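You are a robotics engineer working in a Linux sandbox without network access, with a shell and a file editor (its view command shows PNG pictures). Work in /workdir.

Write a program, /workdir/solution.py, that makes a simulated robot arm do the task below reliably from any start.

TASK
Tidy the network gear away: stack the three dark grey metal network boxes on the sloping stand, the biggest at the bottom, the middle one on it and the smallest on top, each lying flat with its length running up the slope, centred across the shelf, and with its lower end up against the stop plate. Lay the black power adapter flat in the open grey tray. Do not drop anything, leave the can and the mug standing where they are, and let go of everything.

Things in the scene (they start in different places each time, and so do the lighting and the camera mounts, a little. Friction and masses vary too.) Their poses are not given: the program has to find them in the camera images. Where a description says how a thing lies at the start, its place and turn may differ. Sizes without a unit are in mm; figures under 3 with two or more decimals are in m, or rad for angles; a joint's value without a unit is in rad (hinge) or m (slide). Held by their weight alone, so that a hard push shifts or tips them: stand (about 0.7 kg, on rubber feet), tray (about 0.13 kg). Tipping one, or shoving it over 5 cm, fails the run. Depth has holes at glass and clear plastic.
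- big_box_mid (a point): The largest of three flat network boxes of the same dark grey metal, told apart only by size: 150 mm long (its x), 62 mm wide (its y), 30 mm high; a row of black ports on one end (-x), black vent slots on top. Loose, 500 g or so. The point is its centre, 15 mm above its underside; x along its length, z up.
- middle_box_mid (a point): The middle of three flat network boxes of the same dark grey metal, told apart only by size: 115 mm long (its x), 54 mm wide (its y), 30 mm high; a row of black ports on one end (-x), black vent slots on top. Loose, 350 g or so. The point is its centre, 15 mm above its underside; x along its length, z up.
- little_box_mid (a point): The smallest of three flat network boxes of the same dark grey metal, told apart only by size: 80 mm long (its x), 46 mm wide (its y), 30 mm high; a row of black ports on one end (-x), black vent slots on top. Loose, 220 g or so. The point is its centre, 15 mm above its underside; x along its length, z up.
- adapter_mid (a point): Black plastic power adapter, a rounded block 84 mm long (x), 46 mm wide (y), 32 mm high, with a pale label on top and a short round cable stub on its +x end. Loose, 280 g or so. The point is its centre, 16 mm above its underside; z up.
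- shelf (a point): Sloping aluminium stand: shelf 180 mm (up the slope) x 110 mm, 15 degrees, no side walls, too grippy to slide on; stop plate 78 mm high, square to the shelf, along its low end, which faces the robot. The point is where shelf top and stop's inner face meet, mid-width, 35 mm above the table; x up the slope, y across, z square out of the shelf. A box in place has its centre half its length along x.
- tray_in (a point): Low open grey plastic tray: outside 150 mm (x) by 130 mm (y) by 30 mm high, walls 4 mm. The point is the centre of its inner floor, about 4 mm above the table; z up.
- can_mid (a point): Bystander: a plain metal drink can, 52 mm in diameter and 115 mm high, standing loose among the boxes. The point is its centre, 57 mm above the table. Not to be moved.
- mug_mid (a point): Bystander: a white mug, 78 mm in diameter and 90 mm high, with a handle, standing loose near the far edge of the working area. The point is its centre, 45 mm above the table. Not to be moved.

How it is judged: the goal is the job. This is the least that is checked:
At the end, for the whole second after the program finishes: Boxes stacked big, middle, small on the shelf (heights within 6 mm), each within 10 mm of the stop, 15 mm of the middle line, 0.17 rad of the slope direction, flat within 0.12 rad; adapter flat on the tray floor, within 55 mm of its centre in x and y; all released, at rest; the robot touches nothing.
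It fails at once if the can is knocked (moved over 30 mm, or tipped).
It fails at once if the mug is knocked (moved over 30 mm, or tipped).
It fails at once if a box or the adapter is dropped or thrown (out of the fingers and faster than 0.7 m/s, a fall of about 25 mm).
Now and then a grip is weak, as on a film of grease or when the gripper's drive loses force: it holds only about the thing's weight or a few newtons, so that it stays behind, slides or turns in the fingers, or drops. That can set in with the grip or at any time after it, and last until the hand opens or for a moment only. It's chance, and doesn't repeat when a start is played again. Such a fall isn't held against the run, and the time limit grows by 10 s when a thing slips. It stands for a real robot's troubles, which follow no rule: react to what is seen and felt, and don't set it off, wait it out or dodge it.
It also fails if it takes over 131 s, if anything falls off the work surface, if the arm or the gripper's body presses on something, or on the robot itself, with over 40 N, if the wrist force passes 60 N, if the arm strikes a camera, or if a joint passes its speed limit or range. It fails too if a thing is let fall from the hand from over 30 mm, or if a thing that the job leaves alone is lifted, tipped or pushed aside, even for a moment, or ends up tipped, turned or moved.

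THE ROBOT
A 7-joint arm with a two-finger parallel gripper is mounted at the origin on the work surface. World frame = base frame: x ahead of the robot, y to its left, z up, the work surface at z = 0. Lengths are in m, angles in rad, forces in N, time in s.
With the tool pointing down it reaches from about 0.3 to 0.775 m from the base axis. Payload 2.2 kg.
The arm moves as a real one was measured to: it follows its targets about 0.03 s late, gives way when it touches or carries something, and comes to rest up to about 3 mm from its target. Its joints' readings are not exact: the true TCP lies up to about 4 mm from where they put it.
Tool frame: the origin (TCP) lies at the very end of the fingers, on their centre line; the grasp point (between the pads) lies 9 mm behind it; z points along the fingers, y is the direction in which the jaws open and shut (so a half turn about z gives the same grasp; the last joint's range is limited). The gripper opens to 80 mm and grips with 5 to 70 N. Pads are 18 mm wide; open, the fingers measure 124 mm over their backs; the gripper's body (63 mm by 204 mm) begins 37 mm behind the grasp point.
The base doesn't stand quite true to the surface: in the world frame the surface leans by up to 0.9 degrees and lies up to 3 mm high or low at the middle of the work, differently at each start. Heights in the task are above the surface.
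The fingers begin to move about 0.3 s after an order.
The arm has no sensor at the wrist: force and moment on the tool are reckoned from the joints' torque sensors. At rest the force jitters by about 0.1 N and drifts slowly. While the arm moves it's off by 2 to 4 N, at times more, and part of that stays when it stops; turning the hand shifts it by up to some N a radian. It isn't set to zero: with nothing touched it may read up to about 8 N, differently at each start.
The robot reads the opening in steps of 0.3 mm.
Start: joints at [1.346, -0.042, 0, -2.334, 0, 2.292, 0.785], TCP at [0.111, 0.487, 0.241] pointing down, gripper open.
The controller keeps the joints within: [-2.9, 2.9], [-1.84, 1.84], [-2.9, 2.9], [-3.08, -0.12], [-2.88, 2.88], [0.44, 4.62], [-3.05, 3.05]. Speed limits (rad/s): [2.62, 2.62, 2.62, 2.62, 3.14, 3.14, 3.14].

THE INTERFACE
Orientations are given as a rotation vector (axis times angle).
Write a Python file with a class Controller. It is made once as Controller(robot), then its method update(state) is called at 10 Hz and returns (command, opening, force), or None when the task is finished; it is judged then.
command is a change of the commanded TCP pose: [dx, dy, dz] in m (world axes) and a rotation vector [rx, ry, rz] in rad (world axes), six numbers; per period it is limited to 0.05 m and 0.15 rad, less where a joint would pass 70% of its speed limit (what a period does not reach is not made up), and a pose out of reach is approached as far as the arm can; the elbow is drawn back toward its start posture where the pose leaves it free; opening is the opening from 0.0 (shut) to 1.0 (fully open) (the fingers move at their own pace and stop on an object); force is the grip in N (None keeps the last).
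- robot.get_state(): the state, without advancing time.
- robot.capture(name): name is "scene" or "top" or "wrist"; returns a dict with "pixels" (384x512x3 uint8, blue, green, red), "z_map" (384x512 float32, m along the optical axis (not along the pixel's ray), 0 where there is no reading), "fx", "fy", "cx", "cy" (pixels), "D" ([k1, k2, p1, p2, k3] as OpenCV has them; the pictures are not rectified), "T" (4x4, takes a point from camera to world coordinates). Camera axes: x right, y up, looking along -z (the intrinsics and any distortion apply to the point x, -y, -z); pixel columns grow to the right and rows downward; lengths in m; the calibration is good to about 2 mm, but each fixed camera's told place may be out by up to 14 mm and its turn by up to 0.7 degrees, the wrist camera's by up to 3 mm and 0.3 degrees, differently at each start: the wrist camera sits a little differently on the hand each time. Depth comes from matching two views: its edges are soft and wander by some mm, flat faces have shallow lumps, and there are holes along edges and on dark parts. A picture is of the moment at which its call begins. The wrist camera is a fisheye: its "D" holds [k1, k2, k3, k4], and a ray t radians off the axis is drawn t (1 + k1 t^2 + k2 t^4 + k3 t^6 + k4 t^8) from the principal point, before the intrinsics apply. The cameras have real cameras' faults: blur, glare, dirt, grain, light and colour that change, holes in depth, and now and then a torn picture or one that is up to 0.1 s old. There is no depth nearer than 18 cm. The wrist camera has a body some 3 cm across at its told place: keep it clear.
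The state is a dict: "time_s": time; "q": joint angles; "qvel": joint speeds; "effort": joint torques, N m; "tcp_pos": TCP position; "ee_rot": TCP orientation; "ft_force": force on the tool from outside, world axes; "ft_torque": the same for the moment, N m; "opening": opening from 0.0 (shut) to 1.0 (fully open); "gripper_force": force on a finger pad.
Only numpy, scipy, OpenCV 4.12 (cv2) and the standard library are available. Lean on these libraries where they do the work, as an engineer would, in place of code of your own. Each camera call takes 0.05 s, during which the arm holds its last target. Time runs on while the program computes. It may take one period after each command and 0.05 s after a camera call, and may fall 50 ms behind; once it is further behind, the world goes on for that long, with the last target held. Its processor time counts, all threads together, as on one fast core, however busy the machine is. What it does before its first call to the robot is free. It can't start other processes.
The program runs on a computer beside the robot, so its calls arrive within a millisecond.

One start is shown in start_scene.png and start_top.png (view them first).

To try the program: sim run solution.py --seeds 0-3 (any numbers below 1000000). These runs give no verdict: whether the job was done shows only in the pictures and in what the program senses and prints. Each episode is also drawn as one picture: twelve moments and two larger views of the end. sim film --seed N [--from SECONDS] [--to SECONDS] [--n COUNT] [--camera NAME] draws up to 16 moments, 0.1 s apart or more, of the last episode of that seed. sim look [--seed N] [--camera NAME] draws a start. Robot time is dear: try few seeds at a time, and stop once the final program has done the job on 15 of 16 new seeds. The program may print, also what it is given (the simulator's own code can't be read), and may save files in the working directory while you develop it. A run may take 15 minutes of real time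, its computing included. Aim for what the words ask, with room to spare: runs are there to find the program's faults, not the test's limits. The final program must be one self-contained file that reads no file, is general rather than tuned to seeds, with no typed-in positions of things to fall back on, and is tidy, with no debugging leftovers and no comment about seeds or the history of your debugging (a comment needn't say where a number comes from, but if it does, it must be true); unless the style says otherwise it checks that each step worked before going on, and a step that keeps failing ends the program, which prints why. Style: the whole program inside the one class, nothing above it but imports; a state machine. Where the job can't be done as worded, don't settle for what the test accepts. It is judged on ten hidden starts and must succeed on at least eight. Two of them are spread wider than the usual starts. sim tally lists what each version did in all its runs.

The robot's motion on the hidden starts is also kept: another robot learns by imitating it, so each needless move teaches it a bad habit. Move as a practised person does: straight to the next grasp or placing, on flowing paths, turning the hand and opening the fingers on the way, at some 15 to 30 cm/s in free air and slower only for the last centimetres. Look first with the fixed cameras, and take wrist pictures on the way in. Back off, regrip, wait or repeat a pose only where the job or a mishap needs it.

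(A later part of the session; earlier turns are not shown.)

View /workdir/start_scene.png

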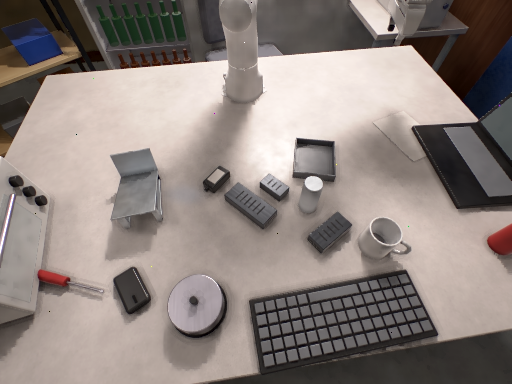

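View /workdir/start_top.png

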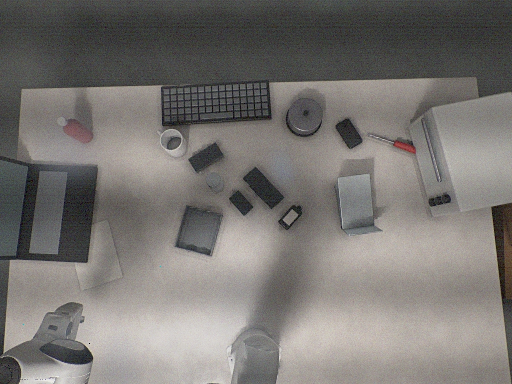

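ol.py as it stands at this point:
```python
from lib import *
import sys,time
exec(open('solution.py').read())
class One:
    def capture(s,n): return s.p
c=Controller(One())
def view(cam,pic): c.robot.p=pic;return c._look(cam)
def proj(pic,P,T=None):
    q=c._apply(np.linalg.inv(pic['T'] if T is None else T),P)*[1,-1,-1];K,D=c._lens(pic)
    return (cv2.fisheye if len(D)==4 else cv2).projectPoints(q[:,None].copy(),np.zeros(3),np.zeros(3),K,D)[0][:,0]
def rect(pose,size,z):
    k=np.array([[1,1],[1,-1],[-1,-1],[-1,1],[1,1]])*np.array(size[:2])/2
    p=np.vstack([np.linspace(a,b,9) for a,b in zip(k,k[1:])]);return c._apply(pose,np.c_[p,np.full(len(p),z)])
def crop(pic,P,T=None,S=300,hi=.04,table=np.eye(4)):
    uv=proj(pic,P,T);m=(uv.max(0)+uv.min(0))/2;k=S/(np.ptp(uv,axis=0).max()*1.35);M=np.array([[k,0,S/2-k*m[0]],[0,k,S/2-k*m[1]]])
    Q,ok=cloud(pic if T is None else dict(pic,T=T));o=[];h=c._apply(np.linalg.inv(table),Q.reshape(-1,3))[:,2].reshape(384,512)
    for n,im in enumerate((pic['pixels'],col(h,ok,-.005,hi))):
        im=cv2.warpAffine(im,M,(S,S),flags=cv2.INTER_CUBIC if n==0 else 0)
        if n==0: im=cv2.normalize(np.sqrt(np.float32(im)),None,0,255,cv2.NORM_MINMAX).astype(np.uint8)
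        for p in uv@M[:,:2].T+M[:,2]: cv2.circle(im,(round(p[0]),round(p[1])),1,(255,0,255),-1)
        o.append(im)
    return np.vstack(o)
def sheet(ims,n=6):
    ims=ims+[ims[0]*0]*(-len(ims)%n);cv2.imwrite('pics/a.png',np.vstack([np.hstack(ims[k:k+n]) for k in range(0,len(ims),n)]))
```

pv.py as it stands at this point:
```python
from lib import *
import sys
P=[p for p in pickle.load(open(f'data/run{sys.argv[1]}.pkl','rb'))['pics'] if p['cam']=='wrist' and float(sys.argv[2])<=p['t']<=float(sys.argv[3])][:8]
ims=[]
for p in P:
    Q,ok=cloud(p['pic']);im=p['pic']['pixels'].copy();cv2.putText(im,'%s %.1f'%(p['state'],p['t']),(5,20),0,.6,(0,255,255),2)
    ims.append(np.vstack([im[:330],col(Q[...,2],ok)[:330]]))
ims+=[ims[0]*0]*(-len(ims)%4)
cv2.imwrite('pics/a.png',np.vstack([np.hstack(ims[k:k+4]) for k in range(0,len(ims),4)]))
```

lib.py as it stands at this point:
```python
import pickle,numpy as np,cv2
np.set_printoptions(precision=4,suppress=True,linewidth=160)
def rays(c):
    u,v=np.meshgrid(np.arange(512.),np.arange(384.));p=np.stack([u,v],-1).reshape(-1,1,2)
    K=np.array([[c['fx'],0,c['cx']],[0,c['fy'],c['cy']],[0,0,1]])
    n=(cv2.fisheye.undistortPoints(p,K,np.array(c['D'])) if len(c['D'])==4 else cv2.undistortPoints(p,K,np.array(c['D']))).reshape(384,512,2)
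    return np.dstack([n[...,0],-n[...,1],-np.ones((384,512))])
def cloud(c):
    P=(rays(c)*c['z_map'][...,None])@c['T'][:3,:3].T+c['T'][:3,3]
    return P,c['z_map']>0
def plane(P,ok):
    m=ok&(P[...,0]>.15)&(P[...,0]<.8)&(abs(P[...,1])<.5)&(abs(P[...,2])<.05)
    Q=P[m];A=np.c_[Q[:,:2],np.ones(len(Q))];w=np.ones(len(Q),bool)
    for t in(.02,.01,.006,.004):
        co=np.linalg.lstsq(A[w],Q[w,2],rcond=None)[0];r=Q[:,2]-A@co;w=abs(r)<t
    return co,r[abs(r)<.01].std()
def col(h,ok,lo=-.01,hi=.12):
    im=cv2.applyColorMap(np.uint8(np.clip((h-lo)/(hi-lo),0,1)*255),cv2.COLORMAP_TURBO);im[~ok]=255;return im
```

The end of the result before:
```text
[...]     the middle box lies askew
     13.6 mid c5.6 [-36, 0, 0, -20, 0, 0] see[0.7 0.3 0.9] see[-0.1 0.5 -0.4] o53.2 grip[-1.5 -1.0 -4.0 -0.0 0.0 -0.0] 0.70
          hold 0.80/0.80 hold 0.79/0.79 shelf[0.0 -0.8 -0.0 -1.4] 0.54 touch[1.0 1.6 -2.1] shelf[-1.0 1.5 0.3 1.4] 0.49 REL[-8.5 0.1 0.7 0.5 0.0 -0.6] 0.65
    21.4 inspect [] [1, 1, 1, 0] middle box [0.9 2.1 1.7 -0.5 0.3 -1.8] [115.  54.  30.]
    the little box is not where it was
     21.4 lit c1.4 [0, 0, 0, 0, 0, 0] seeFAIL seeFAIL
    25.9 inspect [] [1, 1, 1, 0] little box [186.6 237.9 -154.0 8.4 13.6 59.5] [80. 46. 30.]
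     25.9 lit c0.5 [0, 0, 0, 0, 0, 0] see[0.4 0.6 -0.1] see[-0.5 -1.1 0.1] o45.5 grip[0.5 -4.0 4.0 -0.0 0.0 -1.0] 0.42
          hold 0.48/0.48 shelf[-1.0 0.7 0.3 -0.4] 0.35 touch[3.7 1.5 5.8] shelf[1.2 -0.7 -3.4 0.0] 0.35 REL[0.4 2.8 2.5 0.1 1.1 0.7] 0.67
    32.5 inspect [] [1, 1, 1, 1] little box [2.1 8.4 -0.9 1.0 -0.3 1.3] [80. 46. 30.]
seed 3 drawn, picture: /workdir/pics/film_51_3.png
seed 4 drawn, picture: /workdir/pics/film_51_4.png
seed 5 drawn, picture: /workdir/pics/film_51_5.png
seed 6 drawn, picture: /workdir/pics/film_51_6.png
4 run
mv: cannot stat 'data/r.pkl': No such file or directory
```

```bash
cd /workdir; rm -f data/r[0-9]*.pkl; cat > v.py <<'E'
from ol import *
ims=[]
for s in(4,5,6):
    P=pickle.load(open(f'data/run{s}.pkl','rb'))['pics']
    for p,n in zip(P,P[1:]):
        if p['state']=='grip':
            sz=np.array(c.SIZES[p['thing']]);c.openings.append(p['opening']);pose=p['tool']@np.linalg.inv(p['hold'])
            pts=c._apply(pose,c._block_edges(sz).reshape(-1,3)).astype(float);ims.append(crop(p['pic'],pts[~c._hidden(p['pic']['T'][:3,3],pts,c._hand_blocks(p['tool'])+[(pose,sz-.002)])],S=460)[:460])
sheet(ims,4)
E
python3 v.py; cp pics/a.png pics/b.png; python3 pv.py 6 20 27.5
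```

View /workdir/pics/b.png

View /workdir/pics/a.png

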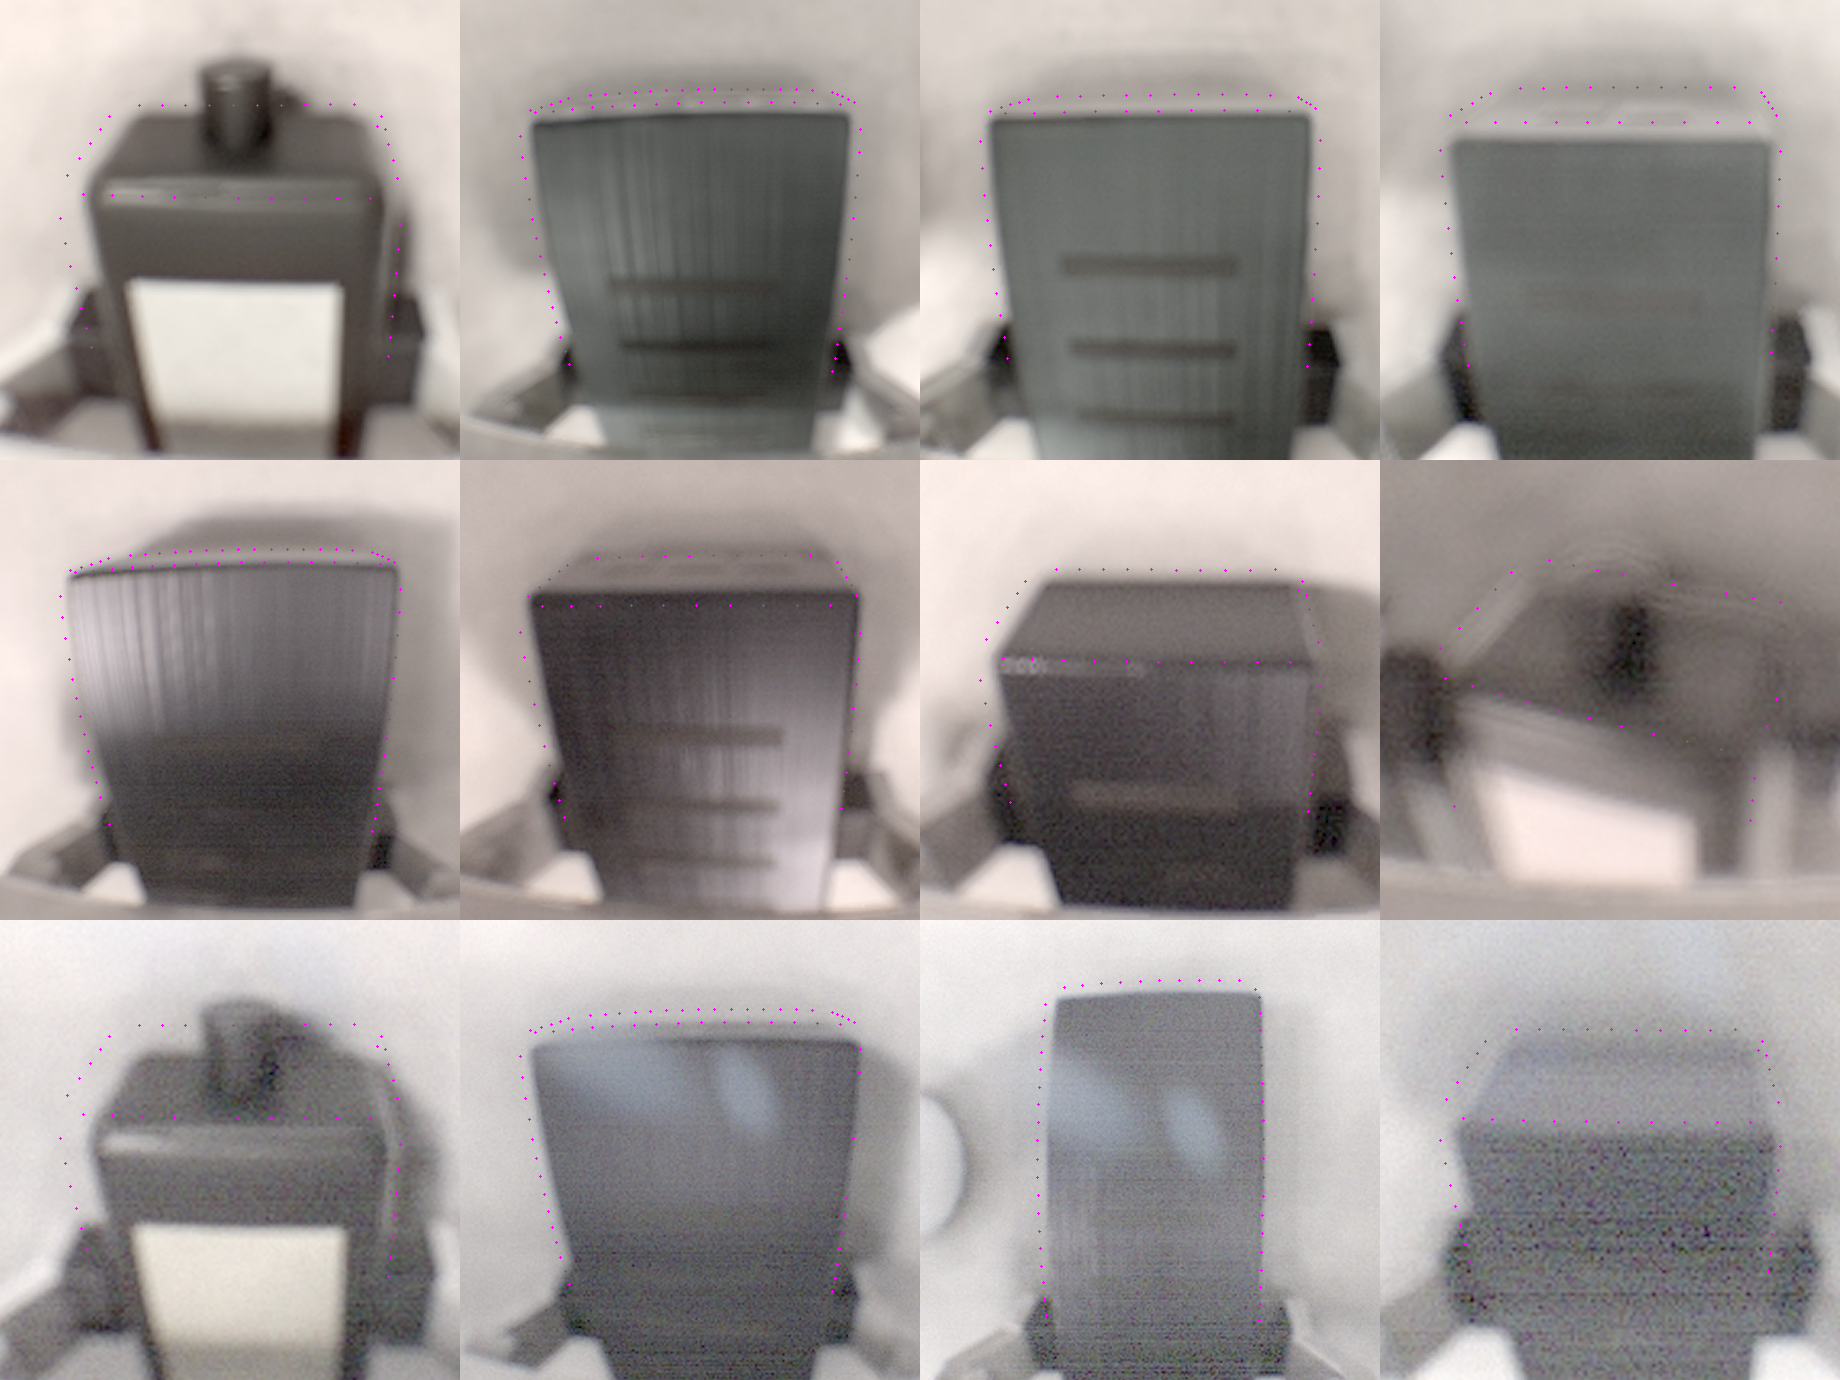

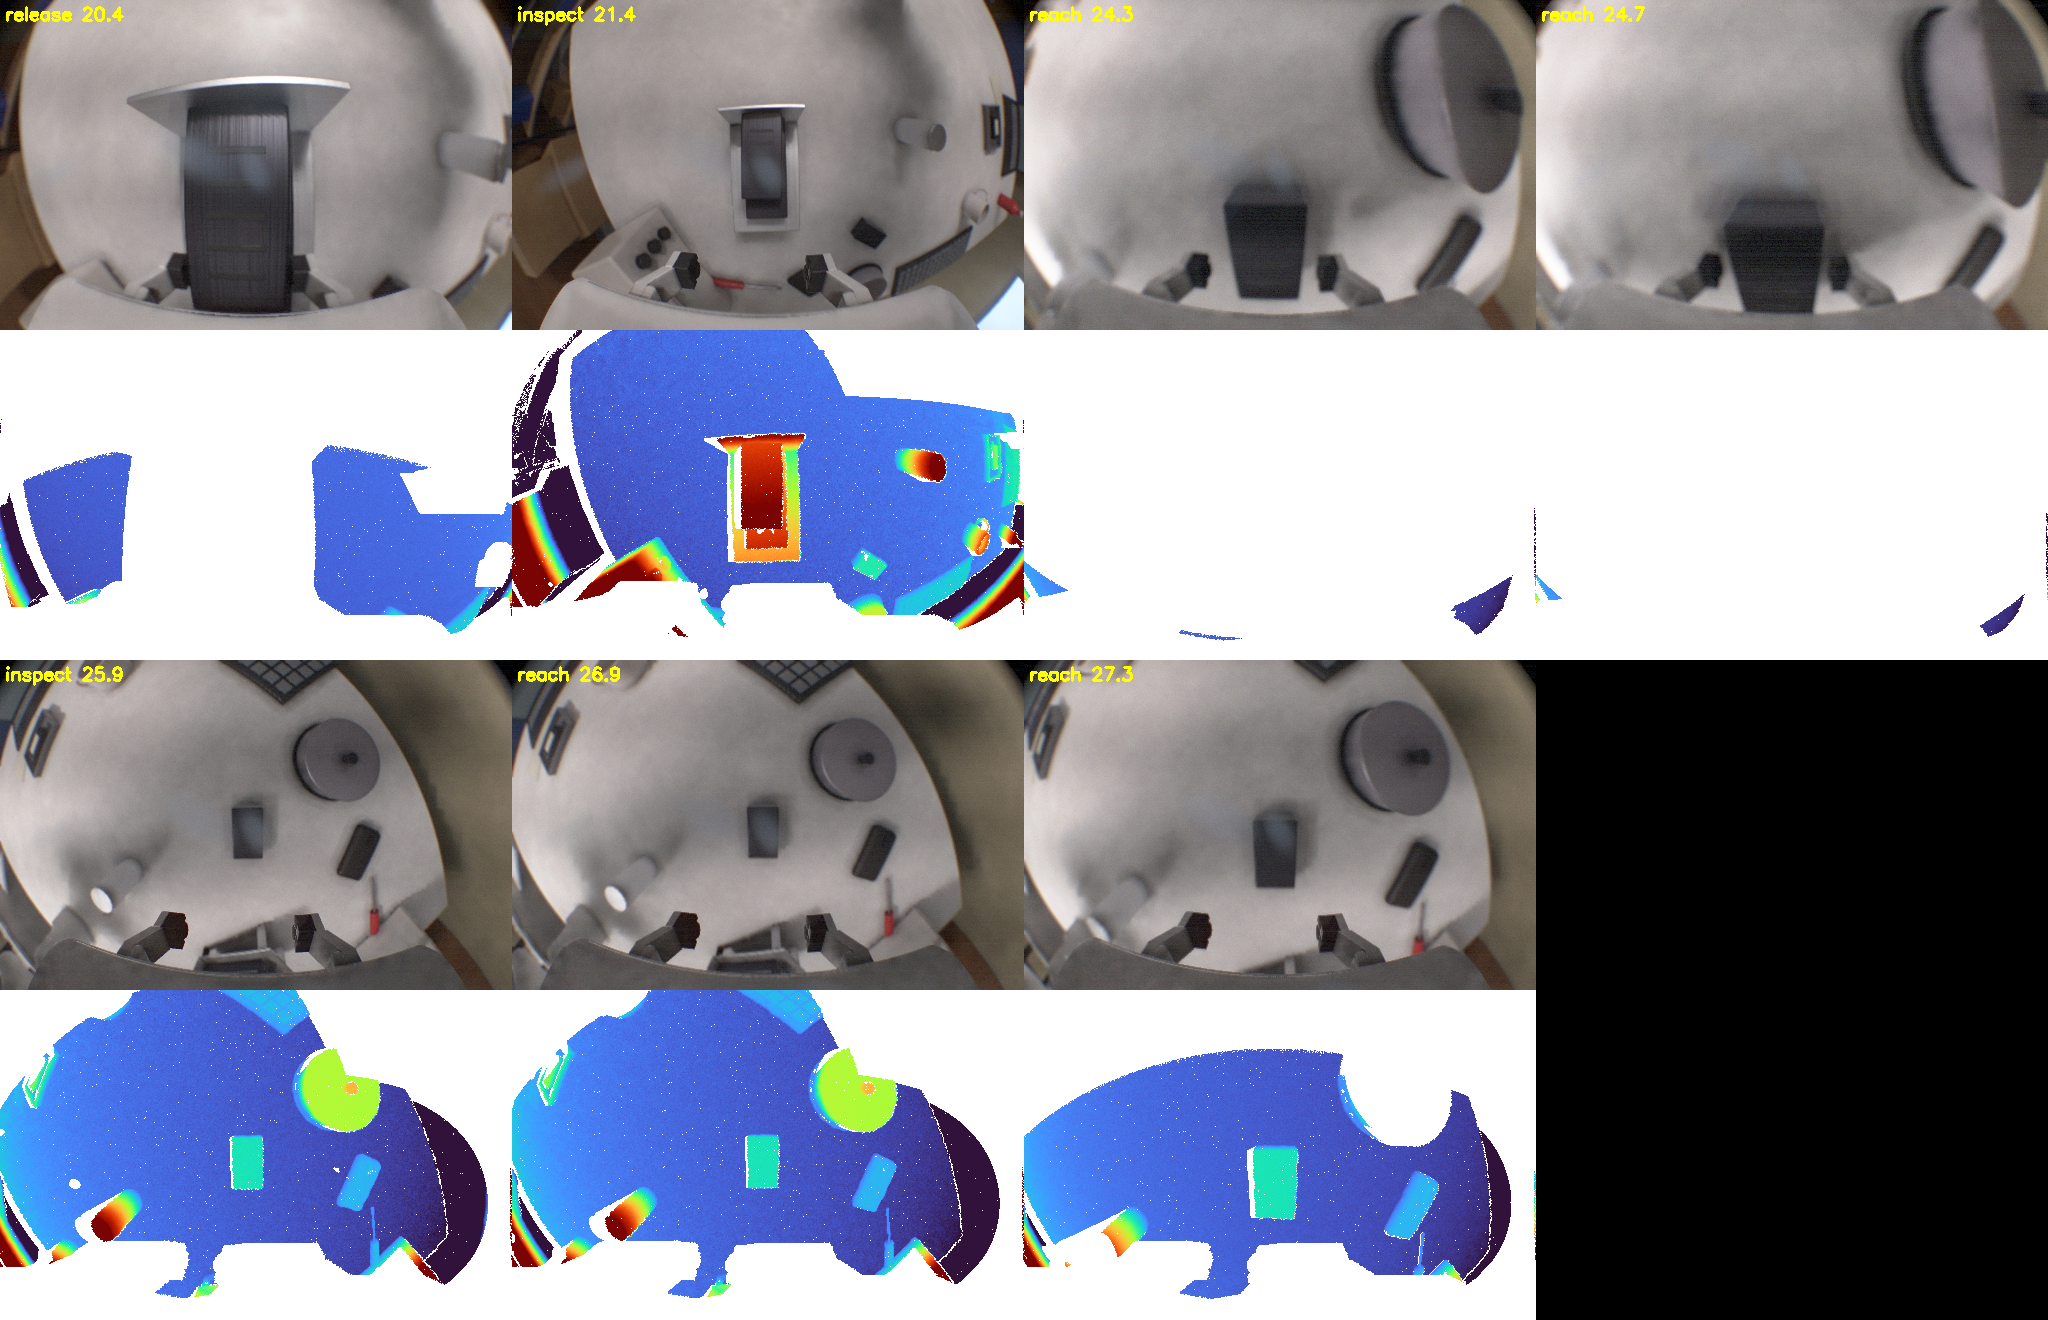

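```bash
cd /workdir; cat > v.py <<'E'
from ol import *
np.set_printoptions(precision=1)
G=[p for s in(4,5,6) for p in pickle.load(open(f'data/run{s}.pkl','rb'))['pics'] if p['state']=='grip']
for sh in(.001,.002,.003,.004):
    o=[]
    for p in G:
        t=SimpleNamespace(size=np.array(c.SIZES[p['thing']])-sh);c.openings.append(p['opening']);pose=p['tool']@np.linalg.inv(p['hold'])
        f,sc=c._fit_block_edges([c._gradients(p['pic'],p['pic']['T'])],t,pose,c._hand_blocks(p['tool']),x=(.003,.0005),y=(.004,.0005),z=(.004,.0005))
        o.append(np.r_[(f-pose)[:3,3]@p['tool'][:3,:3]*1e3,sc*10])
    print(sh);print(np.array(o).T)
E
python3 v.py; python3 - <<'E'
from lib import *
for s in(4,6):
  L=pickle.load(open(f'data/run{s}.pkl','rb'))['log']
  for l in L:
    if abs(l['st']['qvel']).max()>1.55: print(s,'%.2f'%l['st']['time_s'],l['st']['q'].round(2),l['st']['qvel'].round(2))
  print([(l['state'],round(l['cpu'],2)) for l in L if l['cpu']>.08])
E
```

```text
0.001
[[-2.5 -2.  -1.1 -1.9  0.5  1.5  0.5 -3.  -2.  -2.5 -2.1 -3. ]
 [ 2.5 -0.5 -0.5 -0.   0.5  0.5  3.5  2.8  3.5  1.   1.   0.5]
 [ 2.   3.5  3.4 -0.8 -0.5  3.  -3.5  0.7  1.5  1.5  1.4  3. ]
 [ 5.2  4.9  5.   4.4  5.2  5.5  5.3  4.5  4.8  5.7  7.   4.6]]
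0.002
[[-1.  -1.5 -0.3 -0.5  1.   2.5 -1.5 -3.  -2.5 -2.  -1.7 -3. ]
 [ 2.5 -0.5  0.   0.5  0.5  1.  -0.   2.4  2.   1.   1.5  0.5]
 [-0.   2.   1.5 -3.1 -1.5  1.   3.5  0.8  3.5  0.5 -1.2  2. ]
 [ 5.1  4.9  5.1  4.5  5.2  5.4  5.5  4.9  5.   5.7  7.   4.7]]
0.003
[[ 1.5 -0.5  0.5  0.1  1.5  3.  -0.  -3.  -0.5 -1.  -1.  -1.5]
 [ 4.  -0.  -0.  -0.5  1.   1.  -0.   1.4  2.5  1.5  1.5  1. ]
 [ 3.5 -1.   0.1 -3.5 -0.5  0.   1.5  1.1  0.  -1.5 -3.   0. ]
 [ 4.6  4.5  5.   4.4  4.9  5.2  5.3  5.   4.2  5.4  6.3  4.5]]
0.004
[[ 1.5 -1.5  1.9  0.7  1.5  3.   1.  -3.  -2.5 -0.5 -0.5  0. ]
 [ 0.5  0.5  0.5  1.5  2.5  0.5  0.5  0.5  3.   1.5  1.5  1. ]
 [ 4.  -3.  -2.2 -3.9  2.5  0.   0.   1.4  4.  -3.  -4.4 -2. ]
 [ 4.8  4.6  5.   4.3  4.9  4.4  5.4  5.2  4.4  5.4  6.2  4.5]]
4 3.67 [ 0.85 -0.21 -1.18 -2.63 -0.32  2.51 -2.06] [ 0.94  1.51 -1.23  0.17  1.75  0.95 -2.  ]
4 3.77 [ 0.93 -0.05 -1.25 -2.62 -0.11  2.58 -2.24] [ 0.54  1.4  -0.08  0.07  2.34  0.39 -1.63]
[('reach', 0.66), ('reach', 0.11), ('reach', 0.14), ('reach', 0.11), ('done', 0.1)]
6 22.41 [-0.73  0.08  0.07 -2.03 -0.    2.11 -2.42] [ 0.24  0.19  0.09 -0.01 -0.01  0.2   1.62]
6 22.51 [-0.71  0.1   0.07 -2.03 -0.    2.13 -2.26] [ 0.24  0.19  0.07 -0.   -0.04  0.19  1.6 ]
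6 22.61 [-0.68  0.11  0.08 -2.03 -0.01  2.15 -2.1 ] [ 0.25  0.18  0.05  0.01 -0.03  0.18  1.59]
6 22.71 [-0.66  0.13  0.08 -2.03 -0.01  2.16 -1.94] [ 0.28  0.21  0.03  0.05 -0.04  0.16  1.6 ]
6 22.81 [-0.63  0.16  0.09 -2.02 -0.02  2.18 -1.78] [ 0.29  0.25  0.01  0.1  -0.04  0.14  1.6 ]
6 22.91 [-0.6   0.18  0.09 -2.01 -0.02  2.19 -1.62] [ 0.29  0.27  0.    0.12 -0.04  0.13  1.59]
6 23.01 [-0.57  0.21  0.09 -2.   -0.02  2.2  -1.46] [ 0.29  0.28  0.    0.15 -0.03  0.11  1.6 ]
6 23.11 [-0.54  0.24  0.09 -1.98 -0.02  2.21 -1.3 ] [ 0.33  0.29 -0.04  0.18 -0.02  0.1   1.59]
6 23.21 [-0.51  0.27  0.08 -1.96 -0.03  2.22 -1.15] [ 0.35  0.31 -0.08  0.21 -0.    0.08  1.58]
6 23.31 [-0.47  0.3   0.07 -1.94 -0.03  2.23 -0.99] [ 0.36  0.33 -0.09  0.24  0.    0.07  1.57]
6 23.41 [-0.44  0.34  0.06 -1.91 -0.03  2.24 -0.83] [ 0.36  0.34 -0.1   0.27 -0.    0.06  1.56]
[('reach', 0.66), ('reach', 0.1), ('reach', 0.13), ('reach', 0.2), ('reach', 0.16), ('done', 0.14)]
```

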